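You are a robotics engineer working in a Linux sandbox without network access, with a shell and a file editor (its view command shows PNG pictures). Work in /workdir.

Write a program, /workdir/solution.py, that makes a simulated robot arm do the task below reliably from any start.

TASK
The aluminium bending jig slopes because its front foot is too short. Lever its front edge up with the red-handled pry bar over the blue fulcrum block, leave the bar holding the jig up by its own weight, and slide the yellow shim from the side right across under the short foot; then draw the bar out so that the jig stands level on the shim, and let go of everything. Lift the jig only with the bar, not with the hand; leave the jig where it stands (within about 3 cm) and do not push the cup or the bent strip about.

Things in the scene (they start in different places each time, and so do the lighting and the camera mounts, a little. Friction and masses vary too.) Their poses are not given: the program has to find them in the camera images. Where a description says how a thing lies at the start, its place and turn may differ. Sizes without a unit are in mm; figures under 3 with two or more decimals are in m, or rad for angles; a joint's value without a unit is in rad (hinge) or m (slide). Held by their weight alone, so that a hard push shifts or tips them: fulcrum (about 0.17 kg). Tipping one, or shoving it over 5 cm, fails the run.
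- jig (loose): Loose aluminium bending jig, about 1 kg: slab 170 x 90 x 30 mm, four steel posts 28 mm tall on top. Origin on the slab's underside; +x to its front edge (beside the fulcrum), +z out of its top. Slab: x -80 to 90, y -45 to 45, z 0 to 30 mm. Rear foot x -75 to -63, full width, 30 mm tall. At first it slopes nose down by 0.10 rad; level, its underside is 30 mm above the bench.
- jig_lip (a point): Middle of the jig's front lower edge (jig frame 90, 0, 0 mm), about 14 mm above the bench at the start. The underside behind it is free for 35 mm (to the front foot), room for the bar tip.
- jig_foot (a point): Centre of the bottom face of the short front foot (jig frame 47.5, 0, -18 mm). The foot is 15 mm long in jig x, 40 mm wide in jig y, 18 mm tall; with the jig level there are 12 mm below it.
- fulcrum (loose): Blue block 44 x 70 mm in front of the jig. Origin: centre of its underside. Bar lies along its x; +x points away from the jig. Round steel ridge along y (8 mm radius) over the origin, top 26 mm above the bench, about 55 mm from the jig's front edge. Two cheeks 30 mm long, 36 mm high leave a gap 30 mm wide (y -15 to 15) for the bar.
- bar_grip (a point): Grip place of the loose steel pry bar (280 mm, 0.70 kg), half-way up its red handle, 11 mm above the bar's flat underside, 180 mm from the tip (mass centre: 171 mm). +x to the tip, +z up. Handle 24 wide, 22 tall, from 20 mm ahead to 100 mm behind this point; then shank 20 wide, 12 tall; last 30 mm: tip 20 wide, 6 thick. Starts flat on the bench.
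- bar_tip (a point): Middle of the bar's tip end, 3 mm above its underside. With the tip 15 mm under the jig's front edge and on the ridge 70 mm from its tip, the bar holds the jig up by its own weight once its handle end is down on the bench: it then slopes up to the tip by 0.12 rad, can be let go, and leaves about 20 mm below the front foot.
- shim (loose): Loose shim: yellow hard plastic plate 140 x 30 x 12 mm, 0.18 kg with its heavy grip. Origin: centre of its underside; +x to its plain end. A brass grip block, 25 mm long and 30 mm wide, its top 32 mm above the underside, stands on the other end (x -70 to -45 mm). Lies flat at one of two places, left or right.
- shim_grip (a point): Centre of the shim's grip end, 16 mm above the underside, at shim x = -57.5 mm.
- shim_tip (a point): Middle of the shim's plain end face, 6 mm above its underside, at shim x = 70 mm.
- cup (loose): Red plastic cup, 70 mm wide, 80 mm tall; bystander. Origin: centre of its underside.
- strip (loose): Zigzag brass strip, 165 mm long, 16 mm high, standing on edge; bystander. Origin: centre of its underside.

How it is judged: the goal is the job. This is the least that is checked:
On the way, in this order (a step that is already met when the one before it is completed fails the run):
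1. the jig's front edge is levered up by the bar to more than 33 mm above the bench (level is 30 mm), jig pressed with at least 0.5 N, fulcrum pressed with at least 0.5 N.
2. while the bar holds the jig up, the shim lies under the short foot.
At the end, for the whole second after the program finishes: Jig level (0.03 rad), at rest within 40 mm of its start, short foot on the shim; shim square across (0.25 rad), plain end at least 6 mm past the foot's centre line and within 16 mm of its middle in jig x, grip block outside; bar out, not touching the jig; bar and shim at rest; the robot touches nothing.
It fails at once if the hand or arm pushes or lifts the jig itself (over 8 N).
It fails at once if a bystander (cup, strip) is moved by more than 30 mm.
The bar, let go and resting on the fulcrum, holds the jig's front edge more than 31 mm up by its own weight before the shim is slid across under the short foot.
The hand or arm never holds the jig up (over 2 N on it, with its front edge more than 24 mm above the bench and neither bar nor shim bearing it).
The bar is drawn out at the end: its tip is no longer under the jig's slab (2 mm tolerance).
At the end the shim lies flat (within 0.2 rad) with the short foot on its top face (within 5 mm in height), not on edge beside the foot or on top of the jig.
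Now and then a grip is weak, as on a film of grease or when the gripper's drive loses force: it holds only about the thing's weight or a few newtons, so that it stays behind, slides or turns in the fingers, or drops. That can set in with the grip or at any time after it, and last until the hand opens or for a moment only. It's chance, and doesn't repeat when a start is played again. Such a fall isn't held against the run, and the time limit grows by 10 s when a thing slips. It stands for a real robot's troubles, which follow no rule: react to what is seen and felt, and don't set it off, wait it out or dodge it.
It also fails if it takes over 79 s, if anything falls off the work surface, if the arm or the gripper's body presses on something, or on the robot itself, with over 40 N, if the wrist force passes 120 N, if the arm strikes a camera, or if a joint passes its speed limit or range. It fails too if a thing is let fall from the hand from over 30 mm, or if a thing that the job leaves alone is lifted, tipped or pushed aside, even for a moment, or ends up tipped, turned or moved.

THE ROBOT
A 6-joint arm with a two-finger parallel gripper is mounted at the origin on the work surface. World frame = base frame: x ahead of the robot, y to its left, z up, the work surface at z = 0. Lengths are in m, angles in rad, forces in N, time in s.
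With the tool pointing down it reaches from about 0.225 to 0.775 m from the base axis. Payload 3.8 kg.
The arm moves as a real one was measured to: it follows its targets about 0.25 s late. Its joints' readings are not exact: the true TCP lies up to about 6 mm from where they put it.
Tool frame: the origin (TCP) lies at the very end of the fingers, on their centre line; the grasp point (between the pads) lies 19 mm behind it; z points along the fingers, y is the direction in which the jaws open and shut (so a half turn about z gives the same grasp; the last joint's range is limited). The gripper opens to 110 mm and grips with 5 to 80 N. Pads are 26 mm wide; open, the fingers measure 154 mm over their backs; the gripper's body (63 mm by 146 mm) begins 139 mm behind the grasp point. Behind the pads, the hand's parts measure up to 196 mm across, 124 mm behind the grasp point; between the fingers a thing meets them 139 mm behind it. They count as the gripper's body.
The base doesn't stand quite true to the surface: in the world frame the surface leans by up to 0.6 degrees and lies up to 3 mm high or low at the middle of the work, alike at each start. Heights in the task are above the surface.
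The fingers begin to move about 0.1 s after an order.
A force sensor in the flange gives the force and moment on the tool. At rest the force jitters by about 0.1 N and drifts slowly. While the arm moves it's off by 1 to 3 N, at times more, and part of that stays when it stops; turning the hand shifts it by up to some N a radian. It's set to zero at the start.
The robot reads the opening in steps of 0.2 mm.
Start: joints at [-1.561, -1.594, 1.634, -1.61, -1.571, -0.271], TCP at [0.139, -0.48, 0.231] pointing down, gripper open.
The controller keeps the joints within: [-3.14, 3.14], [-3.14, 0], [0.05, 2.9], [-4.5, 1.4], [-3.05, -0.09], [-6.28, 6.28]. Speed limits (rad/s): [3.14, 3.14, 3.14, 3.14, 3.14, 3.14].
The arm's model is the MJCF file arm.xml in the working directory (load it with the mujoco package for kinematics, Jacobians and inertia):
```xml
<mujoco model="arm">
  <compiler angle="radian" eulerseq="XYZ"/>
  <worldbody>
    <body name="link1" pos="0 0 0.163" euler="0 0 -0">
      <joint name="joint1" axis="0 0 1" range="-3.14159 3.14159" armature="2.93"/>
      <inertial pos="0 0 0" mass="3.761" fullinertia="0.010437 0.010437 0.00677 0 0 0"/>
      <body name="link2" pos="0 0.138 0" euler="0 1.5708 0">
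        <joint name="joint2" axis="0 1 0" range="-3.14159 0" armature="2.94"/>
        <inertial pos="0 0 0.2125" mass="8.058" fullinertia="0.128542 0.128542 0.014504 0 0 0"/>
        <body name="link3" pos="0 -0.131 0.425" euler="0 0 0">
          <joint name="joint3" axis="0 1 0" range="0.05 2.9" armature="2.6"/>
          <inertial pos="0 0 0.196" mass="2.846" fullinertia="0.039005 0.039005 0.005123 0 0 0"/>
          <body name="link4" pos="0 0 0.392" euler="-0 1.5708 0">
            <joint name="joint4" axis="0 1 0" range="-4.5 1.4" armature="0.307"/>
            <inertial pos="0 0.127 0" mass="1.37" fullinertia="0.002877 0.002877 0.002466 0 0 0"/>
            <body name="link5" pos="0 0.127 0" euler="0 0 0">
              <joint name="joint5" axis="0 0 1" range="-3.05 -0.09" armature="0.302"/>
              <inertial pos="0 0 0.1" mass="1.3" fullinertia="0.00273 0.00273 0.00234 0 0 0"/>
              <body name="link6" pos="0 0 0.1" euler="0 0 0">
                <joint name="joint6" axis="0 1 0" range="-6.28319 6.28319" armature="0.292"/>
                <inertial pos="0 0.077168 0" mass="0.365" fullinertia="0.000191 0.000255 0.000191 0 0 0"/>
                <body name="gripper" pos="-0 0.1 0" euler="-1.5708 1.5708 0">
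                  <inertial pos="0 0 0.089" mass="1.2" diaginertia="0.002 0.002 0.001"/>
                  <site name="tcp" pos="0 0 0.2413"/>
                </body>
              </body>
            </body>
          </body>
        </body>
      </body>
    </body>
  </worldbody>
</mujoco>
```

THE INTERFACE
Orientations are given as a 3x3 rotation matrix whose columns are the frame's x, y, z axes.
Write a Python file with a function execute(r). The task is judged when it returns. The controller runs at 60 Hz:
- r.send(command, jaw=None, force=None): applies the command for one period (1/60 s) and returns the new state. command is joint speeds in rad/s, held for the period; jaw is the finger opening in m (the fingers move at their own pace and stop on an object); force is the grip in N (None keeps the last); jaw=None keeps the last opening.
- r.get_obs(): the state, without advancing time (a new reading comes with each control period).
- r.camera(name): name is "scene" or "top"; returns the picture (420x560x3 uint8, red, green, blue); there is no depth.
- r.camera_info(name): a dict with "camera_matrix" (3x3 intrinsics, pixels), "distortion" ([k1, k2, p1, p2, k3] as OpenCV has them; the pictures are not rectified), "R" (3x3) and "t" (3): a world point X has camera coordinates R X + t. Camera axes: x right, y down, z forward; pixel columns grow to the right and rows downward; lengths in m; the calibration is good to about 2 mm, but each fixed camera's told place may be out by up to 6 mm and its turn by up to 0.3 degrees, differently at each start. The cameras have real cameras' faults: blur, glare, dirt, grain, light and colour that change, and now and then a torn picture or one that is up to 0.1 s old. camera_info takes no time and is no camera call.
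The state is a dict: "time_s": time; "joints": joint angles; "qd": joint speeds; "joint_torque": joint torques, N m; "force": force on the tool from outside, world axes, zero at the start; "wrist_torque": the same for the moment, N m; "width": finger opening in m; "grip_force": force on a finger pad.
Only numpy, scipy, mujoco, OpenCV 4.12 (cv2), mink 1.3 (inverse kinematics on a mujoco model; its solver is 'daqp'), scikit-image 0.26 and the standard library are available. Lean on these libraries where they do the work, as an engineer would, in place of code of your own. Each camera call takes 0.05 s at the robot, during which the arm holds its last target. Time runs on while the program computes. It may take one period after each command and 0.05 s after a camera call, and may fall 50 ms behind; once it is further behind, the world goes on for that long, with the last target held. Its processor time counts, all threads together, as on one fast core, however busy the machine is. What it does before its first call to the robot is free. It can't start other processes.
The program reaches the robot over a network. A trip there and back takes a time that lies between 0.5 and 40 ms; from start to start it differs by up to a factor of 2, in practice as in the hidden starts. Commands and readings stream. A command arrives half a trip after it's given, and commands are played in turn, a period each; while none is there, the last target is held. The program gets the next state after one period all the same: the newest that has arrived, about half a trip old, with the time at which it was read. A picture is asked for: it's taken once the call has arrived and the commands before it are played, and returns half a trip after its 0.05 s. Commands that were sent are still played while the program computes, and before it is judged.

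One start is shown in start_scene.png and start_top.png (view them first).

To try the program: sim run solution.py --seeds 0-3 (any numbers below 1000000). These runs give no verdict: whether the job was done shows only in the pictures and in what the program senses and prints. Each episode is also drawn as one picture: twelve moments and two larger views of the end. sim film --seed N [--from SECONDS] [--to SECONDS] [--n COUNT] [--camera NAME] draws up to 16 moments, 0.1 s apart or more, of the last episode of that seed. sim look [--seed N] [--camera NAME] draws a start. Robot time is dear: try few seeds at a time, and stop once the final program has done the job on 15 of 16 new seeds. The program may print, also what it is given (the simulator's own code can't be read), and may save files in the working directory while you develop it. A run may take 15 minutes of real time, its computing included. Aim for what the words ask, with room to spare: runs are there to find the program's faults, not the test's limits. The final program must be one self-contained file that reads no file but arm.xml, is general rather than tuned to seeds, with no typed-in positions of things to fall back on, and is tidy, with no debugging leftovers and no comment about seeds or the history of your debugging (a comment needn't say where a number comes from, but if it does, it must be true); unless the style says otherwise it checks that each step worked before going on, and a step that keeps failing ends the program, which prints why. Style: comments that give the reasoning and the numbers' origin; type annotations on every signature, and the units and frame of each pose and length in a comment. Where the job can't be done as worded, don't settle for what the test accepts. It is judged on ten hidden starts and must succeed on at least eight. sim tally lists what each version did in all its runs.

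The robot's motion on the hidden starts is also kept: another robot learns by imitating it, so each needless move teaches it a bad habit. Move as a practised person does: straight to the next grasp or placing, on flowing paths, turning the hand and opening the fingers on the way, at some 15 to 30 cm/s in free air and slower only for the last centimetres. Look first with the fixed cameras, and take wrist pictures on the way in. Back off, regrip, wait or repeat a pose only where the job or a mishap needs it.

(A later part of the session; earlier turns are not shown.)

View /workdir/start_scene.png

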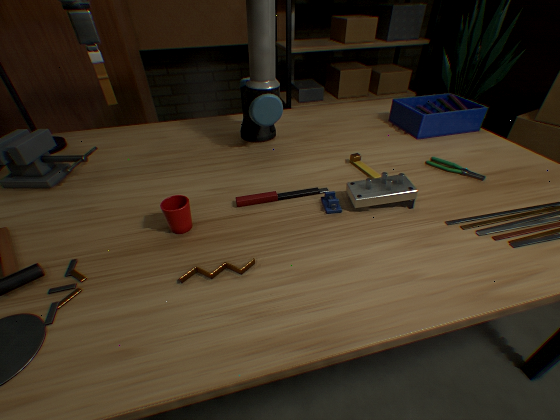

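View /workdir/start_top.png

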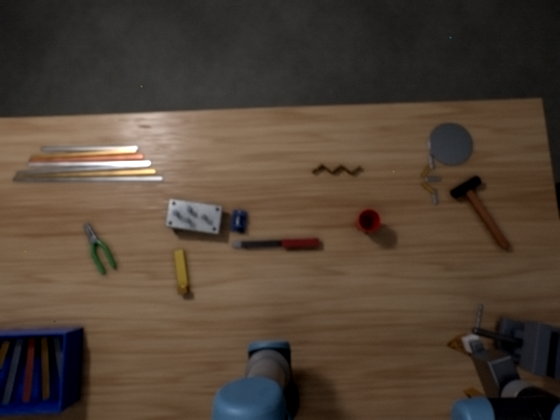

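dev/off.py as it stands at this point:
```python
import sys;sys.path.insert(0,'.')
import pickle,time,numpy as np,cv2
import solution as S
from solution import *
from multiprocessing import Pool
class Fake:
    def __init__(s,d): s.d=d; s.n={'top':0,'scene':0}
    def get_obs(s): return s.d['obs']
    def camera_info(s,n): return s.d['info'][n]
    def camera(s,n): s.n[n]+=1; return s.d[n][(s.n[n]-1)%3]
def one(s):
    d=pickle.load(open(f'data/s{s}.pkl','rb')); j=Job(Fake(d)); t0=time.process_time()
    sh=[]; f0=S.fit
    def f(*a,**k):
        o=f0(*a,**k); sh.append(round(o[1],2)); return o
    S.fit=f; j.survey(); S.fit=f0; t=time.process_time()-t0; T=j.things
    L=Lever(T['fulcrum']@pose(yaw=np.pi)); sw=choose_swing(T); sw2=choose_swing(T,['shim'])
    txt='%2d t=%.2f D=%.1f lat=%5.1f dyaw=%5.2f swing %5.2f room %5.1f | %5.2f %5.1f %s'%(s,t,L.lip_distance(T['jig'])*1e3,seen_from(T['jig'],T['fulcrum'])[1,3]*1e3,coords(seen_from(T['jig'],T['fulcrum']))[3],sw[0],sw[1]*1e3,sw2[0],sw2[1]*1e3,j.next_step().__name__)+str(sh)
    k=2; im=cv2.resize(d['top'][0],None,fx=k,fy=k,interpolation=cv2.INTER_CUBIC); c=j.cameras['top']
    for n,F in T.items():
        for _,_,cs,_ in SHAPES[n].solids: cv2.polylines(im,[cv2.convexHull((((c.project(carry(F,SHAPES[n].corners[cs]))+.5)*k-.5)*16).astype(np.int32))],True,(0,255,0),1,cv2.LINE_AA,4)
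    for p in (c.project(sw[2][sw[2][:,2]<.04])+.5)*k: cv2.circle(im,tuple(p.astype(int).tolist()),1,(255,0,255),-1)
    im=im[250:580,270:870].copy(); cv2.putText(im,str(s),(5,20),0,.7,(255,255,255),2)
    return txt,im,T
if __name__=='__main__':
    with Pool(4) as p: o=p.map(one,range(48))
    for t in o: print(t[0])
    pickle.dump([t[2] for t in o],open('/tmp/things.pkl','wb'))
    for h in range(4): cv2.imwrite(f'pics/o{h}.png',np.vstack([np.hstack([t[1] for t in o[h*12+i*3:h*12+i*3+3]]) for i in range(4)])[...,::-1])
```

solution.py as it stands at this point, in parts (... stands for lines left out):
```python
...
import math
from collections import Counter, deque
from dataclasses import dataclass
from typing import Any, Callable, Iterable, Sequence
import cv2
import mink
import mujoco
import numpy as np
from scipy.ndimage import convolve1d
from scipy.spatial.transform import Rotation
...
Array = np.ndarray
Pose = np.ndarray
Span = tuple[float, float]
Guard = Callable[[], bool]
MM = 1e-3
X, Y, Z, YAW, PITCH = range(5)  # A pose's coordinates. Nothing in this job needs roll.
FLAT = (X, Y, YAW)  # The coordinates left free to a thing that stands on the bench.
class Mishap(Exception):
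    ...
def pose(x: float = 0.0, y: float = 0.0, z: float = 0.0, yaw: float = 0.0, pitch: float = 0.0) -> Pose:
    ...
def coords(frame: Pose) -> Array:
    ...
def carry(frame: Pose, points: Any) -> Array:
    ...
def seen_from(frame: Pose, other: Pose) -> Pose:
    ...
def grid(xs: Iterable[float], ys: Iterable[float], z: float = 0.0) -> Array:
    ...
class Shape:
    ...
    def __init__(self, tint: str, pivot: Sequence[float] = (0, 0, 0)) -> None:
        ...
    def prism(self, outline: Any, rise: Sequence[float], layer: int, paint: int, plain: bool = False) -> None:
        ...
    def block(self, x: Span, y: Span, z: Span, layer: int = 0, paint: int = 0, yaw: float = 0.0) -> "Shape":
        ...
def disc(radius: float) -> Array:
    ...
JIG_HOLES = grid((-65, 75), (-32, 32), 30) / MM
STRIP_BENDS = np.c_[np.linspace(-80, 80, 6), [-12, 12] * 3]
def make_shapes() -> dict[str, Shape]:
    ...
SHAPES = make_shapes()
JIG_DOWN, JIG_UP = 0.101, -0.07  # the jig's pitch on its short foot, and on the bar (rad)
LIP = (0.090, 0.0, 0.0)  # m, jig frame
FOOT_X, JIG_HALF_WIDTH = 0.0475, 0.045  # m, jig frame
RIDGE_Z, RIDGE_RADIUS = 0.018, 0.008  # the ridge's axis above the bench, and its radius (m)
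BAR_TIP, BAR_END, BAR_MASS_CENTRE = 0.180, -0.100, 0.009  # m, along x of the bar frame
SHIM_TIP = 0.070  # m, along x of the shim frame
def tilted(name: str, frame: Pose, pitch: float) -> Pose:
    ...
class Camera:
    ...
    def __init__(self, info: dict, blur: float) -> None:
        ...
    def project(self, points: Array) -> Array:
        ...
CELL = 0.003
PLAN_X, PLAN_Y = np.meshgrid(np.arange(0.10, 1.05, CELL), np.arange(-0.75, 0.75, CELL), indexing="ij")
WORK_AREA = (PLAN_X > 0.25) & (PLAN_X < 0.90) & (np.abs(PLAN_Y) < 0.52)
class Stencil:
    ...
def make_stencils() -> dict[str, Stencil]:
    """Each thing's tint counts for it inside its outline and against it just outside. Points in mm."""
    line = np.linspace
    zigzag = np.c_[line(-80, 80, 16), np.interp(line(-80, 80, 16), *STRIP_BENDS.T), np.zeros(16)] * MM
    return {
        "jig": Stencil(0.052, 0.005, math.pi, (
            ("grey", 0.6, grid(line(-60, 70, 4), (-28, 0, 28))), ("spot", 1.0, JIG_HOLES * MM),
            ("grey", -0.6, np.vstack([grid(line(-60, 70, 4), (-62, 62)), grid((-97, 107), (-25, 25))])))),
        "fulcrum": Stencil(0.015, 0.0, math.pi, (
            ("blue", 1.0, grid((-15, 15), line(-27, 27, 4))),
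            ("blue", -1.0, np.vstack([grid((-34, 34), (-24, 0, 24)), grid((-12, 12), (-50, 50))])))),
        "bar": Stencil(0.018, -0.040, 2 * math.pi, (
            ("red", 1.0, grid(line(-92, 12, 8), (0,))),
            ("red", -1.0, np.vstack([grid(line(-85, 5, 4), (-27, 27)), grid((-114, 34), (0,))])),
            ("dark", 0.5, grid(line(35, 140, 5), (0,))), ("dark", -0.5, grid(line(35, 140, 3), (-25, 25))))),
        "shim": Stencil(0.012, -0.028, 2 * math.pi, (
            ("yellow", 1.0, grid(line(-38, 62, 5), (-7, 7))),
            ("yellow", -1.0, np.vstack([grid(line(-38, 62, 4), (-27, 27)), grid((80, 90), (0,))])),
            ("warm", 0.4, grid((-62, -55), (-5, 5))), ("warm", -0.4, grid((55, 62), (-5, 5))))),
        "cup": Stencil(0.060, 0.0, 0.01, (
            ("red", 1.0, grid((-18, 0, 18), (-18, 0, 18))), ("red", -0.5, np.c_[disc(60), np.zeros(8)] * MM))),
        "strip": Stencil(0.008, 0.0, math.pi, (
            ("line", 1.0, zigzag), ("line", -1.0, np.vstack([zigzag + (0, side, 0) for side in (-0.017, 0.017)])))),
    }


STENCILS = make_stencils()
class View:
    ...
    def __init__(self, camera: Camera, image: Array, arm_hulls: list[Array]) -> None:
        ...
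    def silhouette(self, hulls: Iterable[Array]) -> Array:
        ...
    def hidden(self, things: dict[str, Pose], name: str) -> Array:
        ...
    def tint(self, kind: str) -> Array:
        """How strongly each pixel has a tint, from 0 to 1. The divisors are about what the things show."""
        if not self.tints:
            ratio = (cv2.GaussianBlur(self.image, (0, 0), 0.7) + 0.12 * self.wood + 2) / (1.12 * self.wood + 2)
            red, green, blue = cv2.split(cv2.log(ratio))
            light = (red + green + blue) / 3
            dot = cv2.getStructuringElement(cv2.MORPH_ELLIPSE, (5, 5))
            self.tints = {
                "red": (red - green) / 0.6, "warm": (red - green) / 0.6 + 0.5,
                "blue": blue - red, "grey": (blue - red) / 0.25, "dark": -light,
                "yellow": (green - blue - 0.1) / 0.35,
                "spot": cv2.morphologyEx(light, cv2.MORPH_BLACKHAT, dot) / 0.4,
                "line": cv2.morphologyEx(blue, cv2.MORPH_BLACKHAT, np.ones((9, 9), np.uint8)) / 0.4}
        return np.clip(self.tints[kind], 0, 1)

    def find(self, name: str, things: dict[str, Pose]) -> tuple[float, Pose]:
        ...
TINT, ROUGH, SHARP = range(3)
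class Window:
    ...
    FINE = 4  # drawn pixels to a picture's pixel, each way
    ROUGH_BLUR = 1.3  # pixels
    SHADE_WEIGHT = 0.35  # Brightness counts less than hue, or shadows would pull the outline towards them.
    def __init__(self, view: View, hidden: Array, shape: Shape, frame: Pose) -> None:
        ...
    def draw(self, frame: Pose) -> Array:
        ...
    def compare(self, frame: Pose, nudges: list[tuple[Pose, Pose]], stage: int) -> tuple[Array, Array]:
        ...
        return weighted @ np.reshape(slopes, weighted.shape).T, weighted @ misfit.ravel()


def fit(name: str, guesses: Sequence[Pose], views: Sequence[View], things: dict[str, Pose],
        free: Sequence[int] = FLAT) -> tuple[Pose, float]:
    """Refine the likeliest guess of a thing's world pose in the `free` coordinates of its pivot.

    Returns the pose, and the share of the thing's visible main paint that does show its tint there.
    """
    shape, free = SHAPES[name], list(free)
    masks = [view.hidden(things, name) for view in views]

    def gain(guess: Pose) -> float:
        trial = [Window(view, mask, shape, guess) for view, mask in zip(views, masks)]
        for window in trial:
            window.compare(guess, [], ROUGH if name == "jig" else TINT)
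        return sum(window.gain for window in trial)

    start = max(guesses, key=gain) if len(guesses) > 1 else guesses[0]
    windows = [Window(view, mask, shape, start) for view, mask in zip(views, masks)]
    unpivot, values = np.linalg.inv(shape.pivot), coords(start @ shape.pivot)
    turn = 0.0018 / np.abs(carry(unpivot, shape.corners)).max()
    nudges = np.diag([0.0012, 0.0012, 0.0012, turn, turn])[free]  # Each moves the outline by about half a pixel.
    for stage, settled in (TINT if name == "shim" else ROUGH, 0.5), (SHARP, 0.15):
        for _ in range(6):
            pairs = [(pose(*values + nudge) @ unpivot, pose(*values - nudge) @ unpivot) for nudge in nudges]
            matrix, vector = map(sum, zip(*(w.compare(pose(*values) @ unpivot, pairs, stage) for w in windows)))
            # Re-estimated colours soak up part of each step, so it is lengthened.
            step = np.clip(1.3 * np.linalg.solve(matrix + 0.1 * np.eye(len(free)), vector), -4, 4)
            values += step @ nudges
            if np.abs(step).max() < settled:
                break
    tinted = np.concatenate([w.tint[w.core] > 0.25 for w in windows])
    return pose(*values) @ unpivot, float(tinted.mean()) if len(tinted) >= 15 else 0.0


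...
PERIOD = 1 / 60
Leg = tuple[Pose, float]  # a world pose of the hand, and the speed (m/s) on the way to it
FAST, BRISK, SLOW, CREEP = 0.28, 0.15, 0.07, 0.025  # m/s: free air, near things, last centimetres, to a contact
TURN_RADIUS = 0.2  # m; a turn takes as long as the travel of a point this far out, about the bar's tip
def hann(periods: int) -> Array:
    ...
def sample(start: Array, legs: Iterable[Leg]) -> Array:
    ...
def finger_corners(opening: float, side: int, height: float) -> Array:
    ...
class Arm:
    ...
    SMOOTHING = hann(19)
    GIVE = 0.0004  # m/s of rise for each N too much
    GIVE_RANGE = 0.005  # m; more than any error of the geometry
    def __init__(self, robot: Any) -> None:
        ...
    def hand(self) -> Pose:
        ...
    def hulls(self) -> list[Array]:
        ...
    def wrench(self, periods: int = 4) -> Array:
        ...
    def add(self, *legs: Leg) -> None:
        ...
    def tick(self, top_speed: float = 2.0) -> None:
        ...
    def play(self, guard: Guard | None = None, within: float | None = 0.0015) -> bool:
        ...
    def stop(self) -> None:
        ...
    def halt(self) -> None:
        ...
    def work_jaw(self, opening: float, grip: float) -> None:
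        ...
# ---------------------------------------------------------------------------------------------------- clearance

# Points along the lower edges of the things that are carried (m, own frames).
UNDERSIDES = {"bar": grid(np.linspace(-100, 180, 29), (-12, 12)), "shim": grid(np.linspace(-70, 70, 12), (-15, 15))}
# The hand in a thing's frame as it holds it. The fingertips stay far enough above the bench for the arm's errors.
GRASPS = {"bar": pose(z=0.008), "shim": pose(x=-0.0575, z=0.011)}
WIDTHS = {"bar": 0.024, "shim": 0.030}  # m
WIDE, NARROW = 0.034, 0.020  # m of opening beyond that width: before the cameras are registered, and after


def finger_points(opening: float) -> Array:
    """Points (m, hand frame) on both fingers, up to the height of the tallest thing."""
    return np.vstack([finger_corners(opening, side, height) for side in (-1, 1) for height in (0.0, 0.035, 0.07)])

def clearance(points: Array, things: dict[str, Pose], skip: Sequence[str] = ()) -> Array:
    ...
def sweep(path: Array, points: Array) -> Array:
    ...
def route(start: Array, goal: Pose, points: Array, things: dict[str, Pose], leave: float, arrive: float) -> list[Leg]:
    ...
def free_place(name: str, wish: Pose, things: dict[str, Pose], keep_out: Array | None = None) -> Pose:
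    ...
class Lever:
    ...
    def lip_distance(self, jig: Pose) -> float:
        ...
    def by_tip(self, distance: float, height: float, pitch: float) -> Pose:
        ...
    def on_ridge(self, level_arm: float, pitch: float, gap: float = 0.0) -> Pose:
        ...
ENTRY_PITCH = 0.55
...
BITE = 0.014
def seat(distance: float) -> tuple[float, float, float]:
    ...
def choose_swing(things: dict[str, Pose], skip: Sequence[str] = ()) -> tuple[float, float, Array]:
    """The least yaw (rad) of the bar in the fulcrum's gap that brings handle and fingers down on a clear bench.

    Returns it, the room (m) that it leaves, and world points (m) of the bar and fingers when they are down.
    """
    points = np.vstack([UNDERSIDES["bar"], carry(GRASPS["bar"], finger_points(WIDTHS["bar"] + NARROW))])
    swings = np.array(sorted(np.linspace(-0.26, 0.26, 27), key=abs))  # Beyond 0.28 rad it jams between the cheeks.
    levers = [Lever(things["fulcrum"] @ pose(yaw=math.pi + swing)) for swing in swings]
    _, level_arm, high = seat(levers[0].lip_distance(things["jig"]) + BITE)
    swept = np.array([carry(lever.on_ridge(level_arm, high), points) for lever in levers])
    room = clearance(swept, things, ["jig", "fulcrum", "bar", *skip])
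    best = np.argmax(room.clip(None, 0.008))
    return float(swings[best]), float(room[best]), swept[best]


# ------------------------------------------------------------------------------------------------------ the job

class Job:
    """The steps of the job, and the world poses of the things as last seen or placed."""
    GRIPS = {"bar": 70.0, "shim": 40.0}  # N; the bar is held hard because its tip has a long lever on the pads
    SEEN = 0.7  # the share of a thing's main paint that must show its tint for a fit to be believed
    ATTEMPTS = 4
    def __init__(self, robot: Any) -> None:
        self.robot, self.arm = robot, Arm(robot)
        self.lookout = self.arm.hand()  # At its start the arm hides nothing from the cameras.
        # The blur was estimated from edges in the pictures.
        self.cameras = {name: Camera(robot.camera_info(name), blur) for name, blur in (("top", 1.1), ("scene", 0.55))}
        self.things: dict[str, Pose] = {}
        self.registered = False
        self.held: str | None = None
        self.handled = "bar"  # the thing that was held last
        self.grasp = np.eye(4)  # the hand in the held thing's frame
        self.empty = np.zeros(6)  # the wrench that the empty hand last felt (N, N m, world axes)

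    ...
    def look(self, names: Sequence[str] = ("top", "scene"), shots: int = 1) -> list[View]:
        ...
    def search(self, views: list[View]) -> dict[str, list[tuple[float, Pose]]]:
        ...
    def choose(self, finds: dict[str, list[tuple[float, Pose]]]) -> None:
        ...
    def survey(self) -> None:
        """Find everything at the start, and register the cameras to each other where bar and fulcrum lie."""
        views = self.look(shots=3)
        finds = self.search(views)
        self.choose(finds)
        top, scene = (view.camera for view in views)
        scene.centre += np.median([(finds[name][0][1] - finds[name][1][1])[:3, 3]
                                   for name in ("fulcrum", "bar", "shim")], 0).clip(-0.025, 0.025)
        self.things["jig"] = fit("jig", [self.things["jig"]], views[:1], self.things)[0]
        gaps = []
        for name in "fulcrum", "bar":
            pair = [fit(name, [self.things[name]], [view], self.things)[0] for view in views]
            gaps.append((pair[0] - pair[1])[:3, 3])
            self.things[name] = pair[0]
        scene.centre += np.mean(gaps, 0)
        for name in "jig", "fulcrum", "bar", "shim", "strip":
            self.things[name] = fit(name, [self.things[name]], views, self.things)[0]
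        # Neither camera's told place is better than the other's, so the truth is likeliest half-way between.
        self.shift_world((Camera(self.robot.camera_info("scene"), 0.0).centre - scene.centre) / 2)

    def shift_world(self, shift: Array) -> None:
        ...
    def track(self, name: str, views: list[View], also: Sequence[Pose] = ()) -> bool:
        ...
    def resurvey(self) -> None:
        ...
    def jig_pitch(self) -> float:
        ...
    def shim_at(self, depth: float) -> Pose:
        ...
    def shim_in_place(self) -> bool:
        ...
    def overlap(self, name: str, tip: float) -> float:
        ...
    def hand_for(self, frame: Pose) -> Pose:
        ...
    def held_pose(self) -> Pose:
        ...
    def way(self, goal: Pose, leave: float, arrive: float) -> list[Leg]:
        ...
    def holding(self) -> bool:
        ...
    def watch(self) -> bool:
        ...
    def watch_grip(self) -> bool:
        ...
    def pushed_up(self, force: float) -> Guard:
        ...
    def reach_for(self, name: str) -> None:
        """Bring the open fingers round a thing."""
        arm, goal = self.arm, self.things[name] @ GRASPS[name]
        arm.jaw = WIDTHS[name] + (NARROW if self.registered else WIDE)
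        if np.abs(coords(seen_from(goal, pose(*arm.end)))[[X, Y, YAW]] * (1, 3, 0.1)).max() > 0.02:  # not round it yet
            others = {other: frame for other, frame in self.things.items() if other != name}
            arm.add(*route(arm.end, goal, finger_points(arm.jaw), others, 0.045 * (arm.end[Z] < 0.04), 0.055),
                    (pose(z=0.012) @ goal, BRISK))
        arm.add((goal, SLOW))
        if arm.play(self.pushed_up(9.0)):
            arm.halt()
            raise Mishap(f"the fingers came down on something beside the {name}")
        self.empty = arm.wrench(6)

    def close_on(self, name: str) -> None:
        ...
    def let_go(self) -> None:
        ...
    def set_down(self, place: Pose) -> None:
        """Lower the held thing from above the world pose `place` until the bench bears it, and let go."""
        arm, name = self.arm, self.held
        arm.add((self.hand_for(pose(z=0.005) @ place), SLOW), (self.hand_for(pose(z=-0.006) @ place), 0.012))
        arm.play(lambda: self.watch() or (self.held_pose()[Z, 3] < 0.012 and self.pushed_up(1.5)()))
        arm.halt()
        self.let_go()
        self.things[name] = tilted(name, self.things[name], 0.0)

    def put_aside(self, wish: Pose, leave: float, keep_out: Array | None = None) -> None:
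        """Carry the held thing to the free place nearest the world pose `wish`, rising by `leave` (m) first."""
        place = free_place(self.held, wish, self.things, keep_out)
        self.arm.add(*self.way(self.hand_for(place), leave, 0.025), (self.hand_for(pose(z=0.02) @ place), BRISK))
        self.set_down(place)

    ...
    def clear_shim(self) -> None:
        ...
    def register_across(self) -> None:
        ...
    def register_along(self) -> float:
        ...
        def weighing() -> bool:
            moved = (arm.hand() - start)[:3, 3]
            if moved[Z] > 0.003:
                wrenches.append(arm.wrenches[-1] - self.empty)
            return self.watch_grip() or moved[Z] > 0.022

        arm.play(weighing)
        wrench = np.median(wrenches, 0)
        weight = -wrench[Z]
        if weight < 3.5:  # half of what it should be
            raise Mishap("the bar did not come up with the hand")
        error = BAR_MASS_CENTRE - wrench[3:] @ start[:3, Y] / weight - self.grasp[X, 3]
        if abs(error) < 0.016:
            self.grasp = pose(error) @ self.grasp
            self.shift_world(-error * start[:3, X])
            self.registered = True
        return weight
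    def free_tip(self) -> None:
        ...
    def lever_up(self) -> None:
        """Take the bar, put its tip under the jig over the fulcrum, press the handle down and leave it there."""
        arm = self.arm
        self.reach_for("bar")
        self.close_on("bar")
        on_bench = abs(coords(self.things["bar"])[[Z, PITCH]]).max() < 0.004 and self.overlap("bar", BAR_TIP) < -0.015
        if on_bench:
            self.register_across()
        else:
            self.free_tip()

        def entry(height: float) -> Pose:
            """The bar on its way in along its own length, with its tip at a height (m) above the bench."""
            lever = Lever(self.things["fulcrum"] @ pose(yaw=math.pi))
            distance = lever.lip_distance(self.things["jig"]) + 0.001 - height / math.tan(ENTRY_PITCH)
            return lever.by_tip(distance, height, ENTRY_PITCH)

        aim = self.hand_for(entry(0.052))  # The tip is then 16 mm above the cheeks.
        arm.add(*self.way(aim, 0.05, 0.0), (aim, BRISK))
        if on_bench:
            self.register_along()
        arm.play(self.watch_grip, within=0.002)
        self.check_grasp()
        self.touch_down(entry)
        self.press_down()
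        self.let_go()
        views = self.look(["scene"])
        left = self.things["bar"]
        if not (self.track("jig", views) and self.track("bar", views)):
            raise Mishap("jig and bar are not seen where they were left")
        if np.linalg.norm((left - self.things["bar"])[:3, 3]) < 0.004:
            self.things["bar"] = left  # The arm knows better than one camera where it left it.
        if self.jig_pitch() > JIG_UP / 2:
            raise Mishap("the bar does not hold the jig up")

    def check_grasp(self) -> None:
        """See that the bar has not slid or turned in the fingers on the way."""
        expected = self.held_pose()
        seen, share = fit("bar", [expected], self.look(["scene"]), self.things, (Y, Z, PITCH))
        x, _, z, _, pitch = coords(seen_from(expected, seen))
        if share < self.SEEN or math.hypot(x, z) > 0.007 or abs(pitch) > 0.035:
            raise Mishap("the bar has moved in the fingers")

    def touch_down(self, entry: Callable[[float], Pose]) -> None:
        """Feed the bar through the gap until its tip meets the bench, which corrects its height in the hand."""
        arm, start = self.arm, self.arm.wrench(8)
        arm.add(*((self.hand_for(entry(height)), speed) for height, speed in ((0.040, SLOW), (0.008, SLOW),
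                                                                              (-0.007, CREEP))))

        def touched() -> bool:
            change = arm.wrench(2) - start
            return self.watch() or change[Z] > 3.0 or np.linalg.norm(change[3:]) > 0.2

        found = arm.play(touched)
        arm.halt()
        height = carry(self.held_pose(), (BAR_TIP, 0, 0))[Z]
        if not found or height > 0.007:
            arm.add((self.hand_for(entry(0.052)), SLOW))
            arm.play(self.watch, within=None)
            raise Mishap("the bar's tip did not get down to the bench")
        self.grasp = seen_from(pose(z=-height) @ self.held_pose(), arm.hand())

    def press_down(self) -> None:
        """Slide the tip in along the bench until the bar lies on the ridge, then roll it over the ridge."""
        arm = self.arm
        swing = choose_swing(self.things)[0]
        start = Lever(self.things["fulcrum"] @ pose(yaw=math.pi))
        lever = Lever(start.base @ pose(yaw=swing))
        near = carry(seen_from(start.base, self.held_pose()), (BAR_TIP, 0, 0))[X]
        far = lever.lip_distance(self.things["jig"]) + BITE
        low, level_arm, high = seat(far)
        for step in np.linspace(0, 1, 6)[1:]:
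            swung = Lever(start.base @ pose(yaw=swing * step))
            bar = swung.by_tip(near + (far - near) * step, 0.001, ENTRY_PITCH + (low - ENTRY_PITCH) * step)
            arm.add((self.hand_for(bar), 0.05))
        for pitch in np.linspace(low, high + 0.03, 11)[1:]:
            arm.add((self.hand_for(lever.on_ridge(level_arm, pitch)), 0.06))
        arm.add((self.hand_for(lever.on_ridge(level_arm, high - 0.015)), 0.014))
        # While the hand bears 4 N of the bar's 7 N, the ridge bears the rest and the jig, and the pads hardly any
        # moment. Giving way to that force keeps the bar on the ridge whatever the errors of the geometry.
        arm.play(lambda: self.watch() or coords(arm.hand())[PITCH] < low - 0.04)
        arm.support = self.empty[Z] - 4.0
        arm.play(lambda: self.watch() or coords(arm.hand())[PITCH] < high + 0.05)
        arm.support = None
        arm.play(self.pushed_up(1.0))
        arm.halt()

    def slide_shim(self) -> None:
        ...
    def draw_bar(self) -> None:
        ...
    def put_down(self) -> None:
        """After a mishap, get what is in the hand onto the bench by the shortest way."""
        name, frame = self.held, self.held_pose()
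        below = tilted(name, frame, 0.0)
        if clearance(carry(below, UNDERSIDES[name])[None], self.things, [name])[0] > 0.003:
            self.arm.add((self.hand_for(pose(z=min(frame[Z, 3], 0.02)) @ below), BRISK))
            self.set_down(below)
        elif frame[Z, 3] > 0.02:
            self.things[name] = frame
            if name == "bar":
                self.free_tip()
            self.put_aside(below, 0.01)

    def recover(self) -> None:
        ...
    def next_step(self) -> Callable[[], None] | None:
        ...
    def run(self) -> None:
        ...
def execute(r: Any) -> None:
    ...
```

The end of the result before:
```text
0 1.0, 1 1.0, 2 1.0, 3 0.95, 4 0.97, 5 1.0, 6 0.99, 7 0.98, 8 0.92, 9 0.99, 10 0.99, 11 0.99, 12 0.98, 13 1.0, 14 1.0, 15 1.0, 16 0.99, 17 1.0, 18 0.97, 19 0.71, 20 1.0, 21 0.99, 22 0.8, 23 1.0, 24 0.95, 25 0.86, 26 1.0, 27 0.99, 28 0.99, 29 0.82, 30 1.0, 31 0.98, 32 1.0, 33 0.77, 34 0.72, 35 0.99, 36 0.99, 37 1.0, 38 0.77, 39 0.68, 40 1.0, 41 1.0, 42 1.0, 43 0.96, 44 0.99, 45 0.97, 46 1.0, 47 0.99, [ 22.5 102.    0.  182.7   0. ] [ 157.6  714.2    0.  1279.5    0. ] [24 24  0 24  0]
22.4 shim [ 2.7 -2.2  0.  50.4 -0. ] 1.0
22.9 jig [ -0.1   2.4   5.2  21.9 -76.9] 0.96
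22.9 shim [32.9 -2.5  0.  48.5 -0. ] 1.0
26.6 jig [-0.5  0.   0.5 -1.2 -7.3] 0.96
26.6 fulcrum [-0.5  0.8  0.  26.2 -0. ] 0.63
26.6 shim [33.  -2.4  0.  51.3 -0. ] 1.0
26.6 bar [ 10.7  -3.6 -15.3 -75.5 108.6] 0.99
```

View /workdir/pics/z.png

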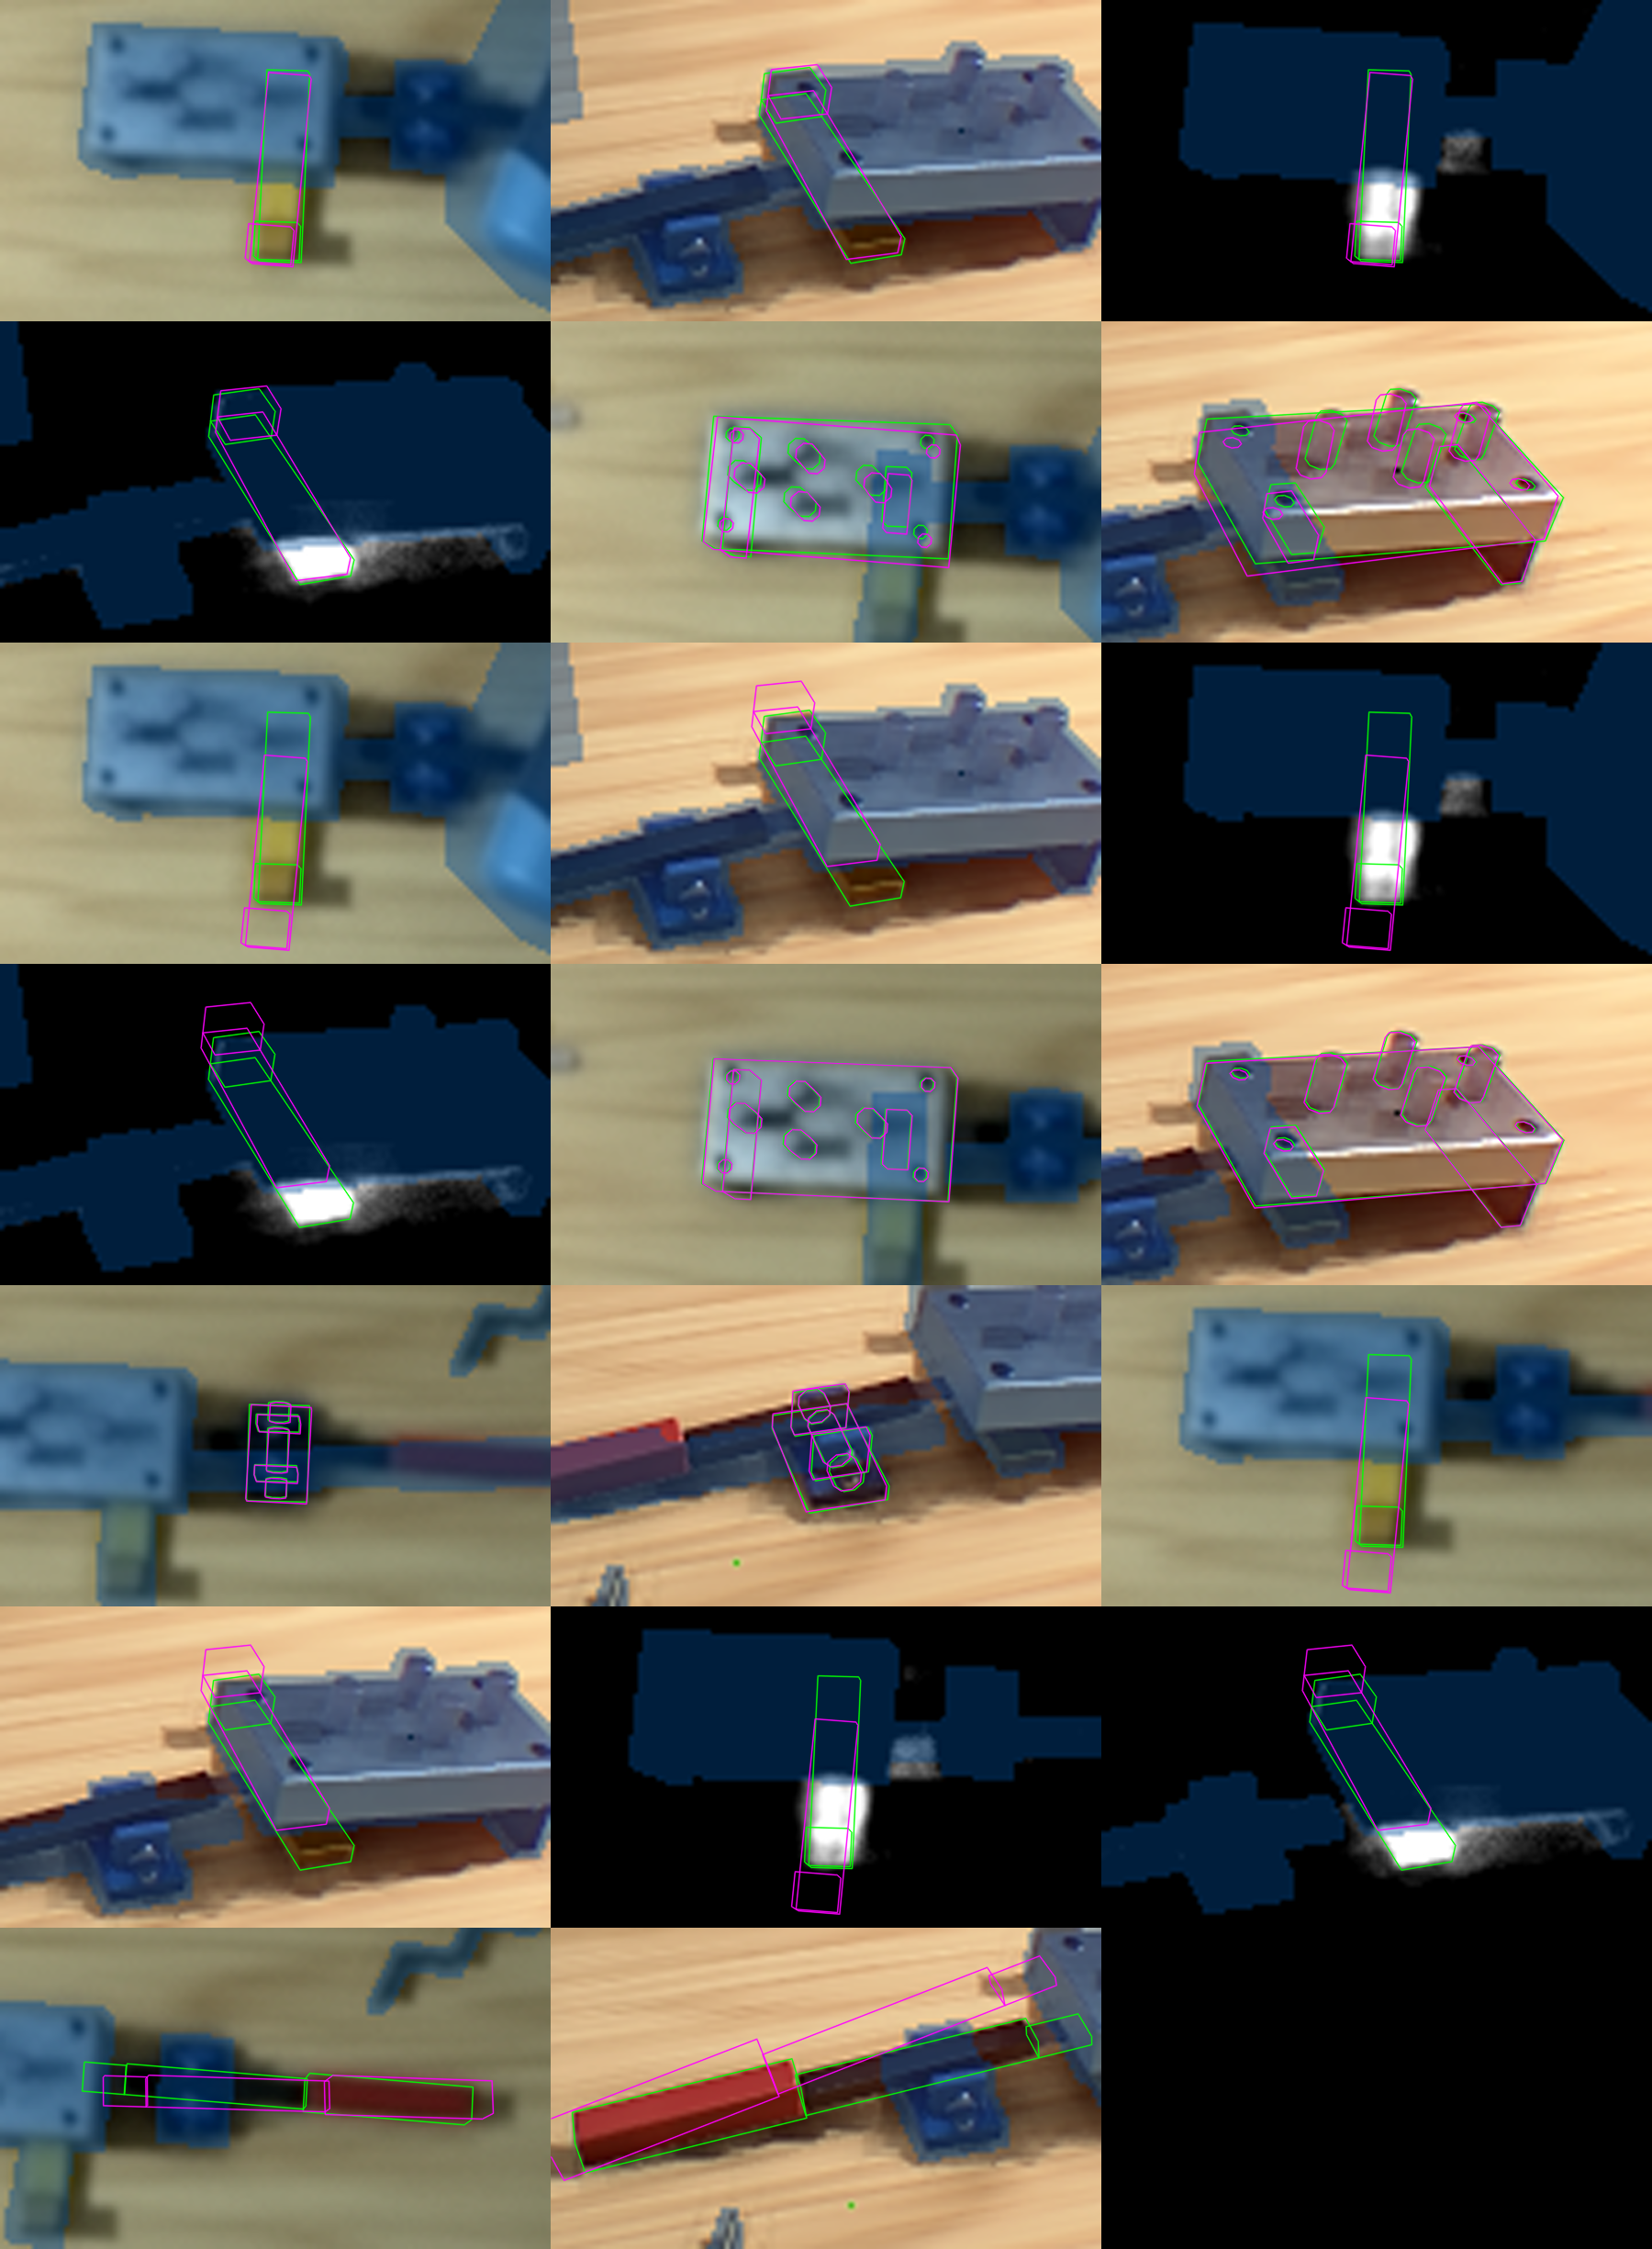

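```bash
cd /workdir; python - <<'E'
s=open('solution.py').read()
def rep(a,b):
    global s
    assert s.count(a)==1,(s.count(a),a)
    s=s.replace(a,b)
rep('''"yellow": (green - blue - 0.1) / 0.35,''','''"yellow": (green - blue - 0.1) / 0.35,
                "bright yellow": (green - blue) / 0.45 * np.clip(1.25 + green / 0.4, 0, 1),''')
rep('("yellow", 1.0','("bright yellow", 1.0'); rep('("yellow", -1.0','("bright yellow", -1.0')
rep('''    tinted = np.concatenate([w.tint[w.core] > 0.25 for w in windows])
    return pose(*values) @ unpivot, float(tinted.mean()) if len(tinted) >= 15 else 0.0
''','''    shares = [float(np.mean(w.tint[w.core] > 0.25)) for w in windows if w.core.sum() >= 15]
    return pose(*values) @ unpivot, max(shares, default=0.0)
''')
rep("and the share of the thing's visible main paint that does show its tint there.","and the share of the thing's visible main paint that shows its tint there, in the best view.")
rep('''        for name in "jig", "fulcrum", "bar", "shim", "strip":
            self.things[name] = fit(name, [self.things[name]], views, self.things)[0]
''','''        for name in "jig", "fulcrum", "bar", "strip":
            self.things[name] = fit(name, [self.things[name]], views, self.things)[0]
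        # The shim lies far to one side, where the slanting camera's errors are larger.
        self.things["shim"] = fit("shim", [self.things["shim"]], views[:1], self.things)[0]
''')
rep("    SEEN = 0.7 ","    SEEN = 0.8 ")
rep('''        """Lower the held thing from above the world pose `place` until the bench bears it, and let go."""
        arm, name = self.arm, self.held
        arm.add((self.hand_for(pose(z=0.005) @ place), SLOW), (self.hand_for(pose(z=-0.006) @ place), 0.012))
        arm.play(lambda: self.watch() or (self.held_pose()[Z, 3] < 0.012 and self.pushed_up(1.5)()))
''','''        """Play the path that ends just above the world pose `place`, lower the held thing to the bench, let go."""
        arm, name, borne = self.arm, self.held, self.pushed_up(1.5)
        arm.add((self.hand_for(pose(z=-0.007) @ place), 0.009))
        # Forces read on the move are too noisy to tell a touch by.
        arm.play(lambda: borne() and bool(np.all(np.abs(self.held_pose() - place)[:3, 3] < (0.003, 0.003, 0.012))))
''')
rep('''        self.arm.add(*self.way(self.hand_for(place), leave, 0.025), (self.hand_for(pose(z=0.02) @ place), BRISK))
''','''        self.arm.add(*self.way(self.hand_for(place), leave, 0.025), (self.hand_for(pose(z=0.004) @ place), SLOW))
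''')
rep("self.hand_for(pose(z=min(frame[Z, 3], 0.02)) @ below), BRISK)","self.hand_for(pose(z=min(frame[Z, 3], 0.004)) @ below), SLOW)")
rep('''        arm.jaw = WIDTHS[name] + (NARROW if self.registered else WIDE)
''','''        arm.jaw = WIDTHS[name] + (NARROW if self.things[name][Z, 3] > 0.005 else WIDE)
''')
rep("        self.registered = False\n",""); rep("            self.registered = True\n","")
rep("m of opening beyond that width: before the cameras are registered, and after","m of opening beyond that width: for a thing on the bench, and for the bar in the fulcrum")
rep('''        seen, share = fit("bar", [expected], self.look(["scene"]), self.things, (Y, Z, PITCH))
        x, _, z, _, pitch = coords(seen_from(expected, seen))
        if share < self.SEEN or math.hypot(x, z) > 0.007 or abs(pitch) > 0.035:
            raise Mishap("the bar has moved in the fingers")
''','''        seen, share = fit("bar", [expected], self.look()[1:], self.things, (Y, Z, PITCH))
        x, _, z, _, pitch = coords(seen_from(expected, seen))
        if share < self.SEEN or math.hypot(x, z) > 0.009 or abs(pitch) > 0.035:
            raise Mishap("the bar has moved in the fingers")
        heading = expected[:2, X] / np.linalg.norm(expected[:2, X])
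        ahead = (carry(seen, (BAR_TIP, 0, 0)) - carry(expected, (BAR_TIP, 0, 0)))[:2] @ heading
        self.grasp = seen_from(pose(*ahead * heading) @ expected, self.arm.hand())
''')
rep("self.grasp = seen_from(pose(z=-height) @ self.held_pose(), arm.hand())","self.grasp = seen_from(pose(z=-height - 0.001) @ self.held_pose(), arm.hand())  # The pads gave about 1 mm.")
rep('''        left = self.things["bar"]
''','''        left = self.things["bar"]
        self.things["bar"] = tilted("bar", left, high)
''')
rep("        self.press_down()\n","        high = self.press_down()\n")
rep('def press_down(self) -> None:','def press_down(self) -> float:')
rep('''        arm.play(self.pushed_up(1.0))
        arm.halt()
''','''        arm.play(self.pushed_up(1.0))
        arm.halt()
        return high
''')
rep('''[:3, 3]) < 0.004:
            self.things["bar"] = left''','''[:3, 3]) < 0.006:
            self.things["bar"] = left''')
open('solution.py','w').write(s)
E
python dev/off.py | awk '{print $1,$NF}' | tr '\n' ' '; python - <<'E'
import pickle,numpy as np,solution as S
np.set_printoptions(suppress=True,precision=1,linewidth=200)
a=pickle.load(open('/tmp/things0.pkl','rb'));b=pickle.load(open('/tmp/things.pkl','rb'))
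D=np.array([S.coords(S.seen_from(x['shim'],y['shim']))*1e3 for x,y in zip(a,b)]);print(D.std(0),abs(D).max(0),abs(D).argmax(0))
E
sim run dev/run.py --seeds 2-4
```

```text
0 1.0] 1 1.0] 2 1.0] 3 1.0] 4 1.0] 5 1.0] 6 1.0] 7 1.0] 8 1.0] 9 1.0] 10 1.0] 11 1.0] 12 1.0] 13 1.0] 14 1.0] 15 1.0] 16 1.0] 17 1.0] 18 1.0] 19 0.63] 20 1.0] 21 1.0] 22 1.0] 23 1.0] 24 1.0] 25 1.0] 26 1.0] 27 1.0] 28 1.0] 29 1.0] 30 1.0] 31 1.0] 32 1.0] 33 0.63] 34 1.0] 35 1.0] 36 1.0] 37 0.99] 38 1.0] 39 0.48] 40 1.0] 41 1.0] 42 1.0] 43 1.0] 44 1.0] 45 1.0] 46 1.0] 47 1.0] [ 2.1  2.1  0.  12.2  0. ] [ 7.2  8.9  0.  34.9  0. ] [19 41  0 44  0]
seed 2: ran (29.47 s, 0.93 s of it while the program computed)
  peaks (forces smoothed over 0.04 s; joint_speed as a share of its limit): {'wrist_N': 9.71, 'joint_speed': 0.57}
  printed:
      0.0-  0.9 shift_world [-4.6  0.5  0. ]
      0.0-  0.9 survey 
      0.0-  4.2 reach_for 
      4.2-  4.5 close_on (0.02136, '[-0.1  0.   8.4  0.   0.2]')
        fit bar 2 d [ 0.8  2.   0.  -0.  -0. ] pitch -0.000 share 1.00 cpu 0.05
      4.5-  4.6 shift_world [ 2.   0.1 -0. ]
      5.2-  5.2 shift_world [ 0.5 -8.6  0. ]
      4.5-  5.2 register_along (np.float64(8.747115835482031), '[7.8 0.  8.4 0.  0.2]')
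        fit bar 1 d [ 1.4  0.1 -1.9 -0.   2.5] pitch 0.549 share 0.97 cpu 0.12
      6.7-  6.9 check_grasp 
      6.7-  9.2 touch_down dz 0.3 at [ 633.8  -52.2   93.  1387.2  549.5]
      9.2- 12.6 press_down 
     12.6- 12.9 let_go ('[ 632.5  -60.    12.9 1386.8 -135.1]', '[ 481.8 -337.3    0.   100.7   -0. ]')
        fit jig 1 d [ -4.5  -3.3   4.3 -17.5 -63.6] pitch -0.064 share 0.90 cpu 0.16
        fit bar 1 d [ 0.4 -2.  -0.   5.5 -0. ] pitch -0.126 share 0.99 cpu 0.04
     12.9- 15.8 reach_for 
     15.8- 16.0 close_on (0.02784, '[-57.5   0.   11.2   0.   -0. ]')
     19.9- 20.2 let_go ('[ 632.5  -60.    12.9 1386.8 -135.1]', '[ 628.8  153.6    2.  -235.2   -0.1]')
     12.9- 20.2 slide_shim 
     20.2- 22.8 reach_for 
        fit shim 2 d [-3.9 -2.5  0.  16.9 -0. ] pitch -0.000 share 1.00 cpu 0.12
     22.8- 23.2 close_on (0.01896, '[-0.   0.   8.1  0.   0. ]')
     26.7- 27.0 let_go ('[ 612.5 -187.1    0.2 1386.9    0. ]', '[ 624.5  152.1    0.  -218.3   -0. ]')
        fit jig 1 d [ 0.5  0.6 -1.1  1.8 15.5] pitch 0.016 share 0.91 cpu 0.22
     20.2- 27.2 draw_bar 
    Done: the jig stands on the shim, pitched by 0.016 rad.
    saved r_cd37e1
seed 3: ran (27.51 s, 0.87 s of it while the program computed)
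  peaks (forces smoothed over 0.04 s; joint_speed as a share of its limit): {'wrist_N': 11.3, 'joint_speed': 0.55}
  printed:
      0.0-  0.8 shift_world [0.5 1.3 0. ]
      0.0-  0.8 survey 
      0.0-  3.8 reach_for 
      3.8-  4.0 close_on (0.02136, '[ 0.   0.   8.1  0.  -0. ]')
        fit bar 2 d [ 0.2 -0.9  0.   0.  -0. ] pitch -0.000 share 0.97 cpu 0.11
      4.0-  4.2 shift_world [-0.9  0.3  0. ]
      4.8-  4.8 shift_world [-1.4 -4.6  0. ]
      4.0-  4.8 register_along (np.float64(7.428582988081395), '[ 4.6  0.   8.1  0.  -0. ]')
        fit bar 1 d [ 3.9  0.1  1.  -0.   7.8] pitch 0.553 share 0.95 cpu 0.08
      6.2-  6.3 check_grasp 
      6.2-  8.5 touch_down dz 0.7 at [ 647.1  -90.7   93.  1544.7  549.2]
      8.5- 11.8 press_down 
     11.8- 12.2 let_go ('[ 647.1  -98.3   14.3 1544.  -130.2]', '[518.4 273.1   0.  320.9  -0. ]')
        fit jig 1 d [ -4.4  -2.9   4.3 -11.2 -63.8] pitch -0.064 share 0.87 cpu 0.16
        fit bar 1 d [-0.1  1.6  0.  -1.1 -0. ] pitch -0.128 share 0.97 cpu 0.06
     12.2- 15.2 reach_for 
     15.2- 15.5 close_on (0.0276, '[-57.5   0.   11.2   0.   -0. ]')
     18.2- 18.5 let_go ('[ 647.1  -98.3   14.3 1544.  -130.2]', '[609.6 111.7   0.5 -64.   -0.6]')
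     12.2- 18.5 slide_shim 
     18.5- 21.1 reach_for 
        fit shim 2 d [ 3.6 -1.2  0.  53.8 -0. ] pitch -0.000 share 1.00 cpu 0.10
     21.1- 21.5 close_on (0.02112, '[-0.   0.   8.1  0.   0. ]')
     24.8- 25.1 let_go ('[ 644.2 -227.1    1.5 1544.1   -0. ]', '[613.1 110.3   0.  -10.2  -0. ]')
        fit jig 1 d [  4.1   5.8   2.4  61.6 -34.9] pitch -0.035 share 0.92 cpu 0.22
     18.5- 25.3 draw_bar 
    Done: the jig stands on the shim, pitched by -0.035 rad.
    saved r_bf264b
seed 4: ran (29.57 s, 1.29 s of it while the program computed)
  peaks (forces smoothed over 0.04 s; joint_speed as a share of its limit): {'wrist_N': 10.15, 'joint_speed': 0.56}
  printed:
      0.0-  0.8 shift_world [-3.2  0.7  0. ]
      0.0-  0.8 survey 
      0.0-  4.2 reach_for 
      4.2-  4.5 close_on (0.02136, '[-0.1  0.   8.4  0.   0.2]')
        fit bar 2 d [-0.2  7.9  0.  -0.  -0. ] pitch -0.000 share 1.00 cpu 0.07
      4.5-  4.6 shift_world [ 7.9 -1.  -0. ]
      5.2-  5.2 shift_world [-1.1 -8.9  0. ]
      4.5-  5.2 register_along (np.float64(8.106919334791012), '[9.1 0.  8.4 0.  0.2]')
        fit bar 1 d [ 0.  -0.  -1.1 -0.   5.6] pitch 0.551 share 0.95 cpu 0.15
      6.5-  6.7 check_grasp 
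      6.5-  8.9 touch_down dz 1.2 at [ 655.7  -89.9   93.  1389.1  549.4]
      8.9- 12.4 press_down 
     12.4- 12.7 let_go ('[ 654.5  -96.3   11.2 1388.4 -137.8]', '[ 427.   221.5    0.  -241.8   -0. ]')
        fit jig 1 d [ -4.8  -1.5   4.9  -6.2 -72.5] pitch -0.072 share 0.97 cpu 0.20
        fit bar 1 d [ 0.4 -1.  -0.  -4.2 -0. ] pitch -0.126 share 0.99 cpu 0.05
     12.7- 15.9 reach_for 
     15.9- 16.2 close_on (0.02808, '[-57.4   0.   11.2   0.   -0.1]')
     18.8- 19.1 let_go ('[ 654.5  -96.3   11.2 1388.4 -137.8]', '[ 651.8  116.7    1.4 -222.1   -0.5]')
     12.7- 19.1 slide_shim 
     19.1- 21.7 reach_for 
        fit shim 2 d [ 14.5  -6.8   0.  -70.2  -0. ] pitch -0.000 share 1.00 cpu 0.10
    At 21.8 s, in draw_bar: the shim is not right under the foot.
        fit jig 2 d [ -1.5   0.4   5.    3.2 -74. ] pitch -0.074 share 1.00 cpu 0.25
        fit shim 2 d [14.5  2.8  0.  98.  -0. ] pitch -0.000 share 1.00 cpu 0.12
     22.2- 22.8 reach_for 
        fit shim 2 d [-1.   2.9  0.  82.  -0. ] pitch -0.000 share 1.00 cpu 0.12
     22.8- 23.3 close_on (0.02136, '[-0.  0.  8.  0.  0.]')
     26.8- 27.1 let_go ('[ 634.7 -223.3   -1.2 1388.5   -0.1]', '[ 650.   117.1    0.  -112.2   -0. ]')
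        fit jig 1 d [-0.7  0.3 -0.4  7.2  5.5] pitch 0.006 share 0.96 cpu 0.18
     22.2- 27.3 draw_bar 
    Done: the jig stands on the shim, pitched by 0.006 rad.
    saved r_d77c31
seed 2 drawn, picture: /workdir/pics/film_54_2.png
seed 3 drawn, picture: /workdir/pics/film_54_3.png
seed 4 drawn, picture: /workdir/pics/film_54_4.png
3 run
```

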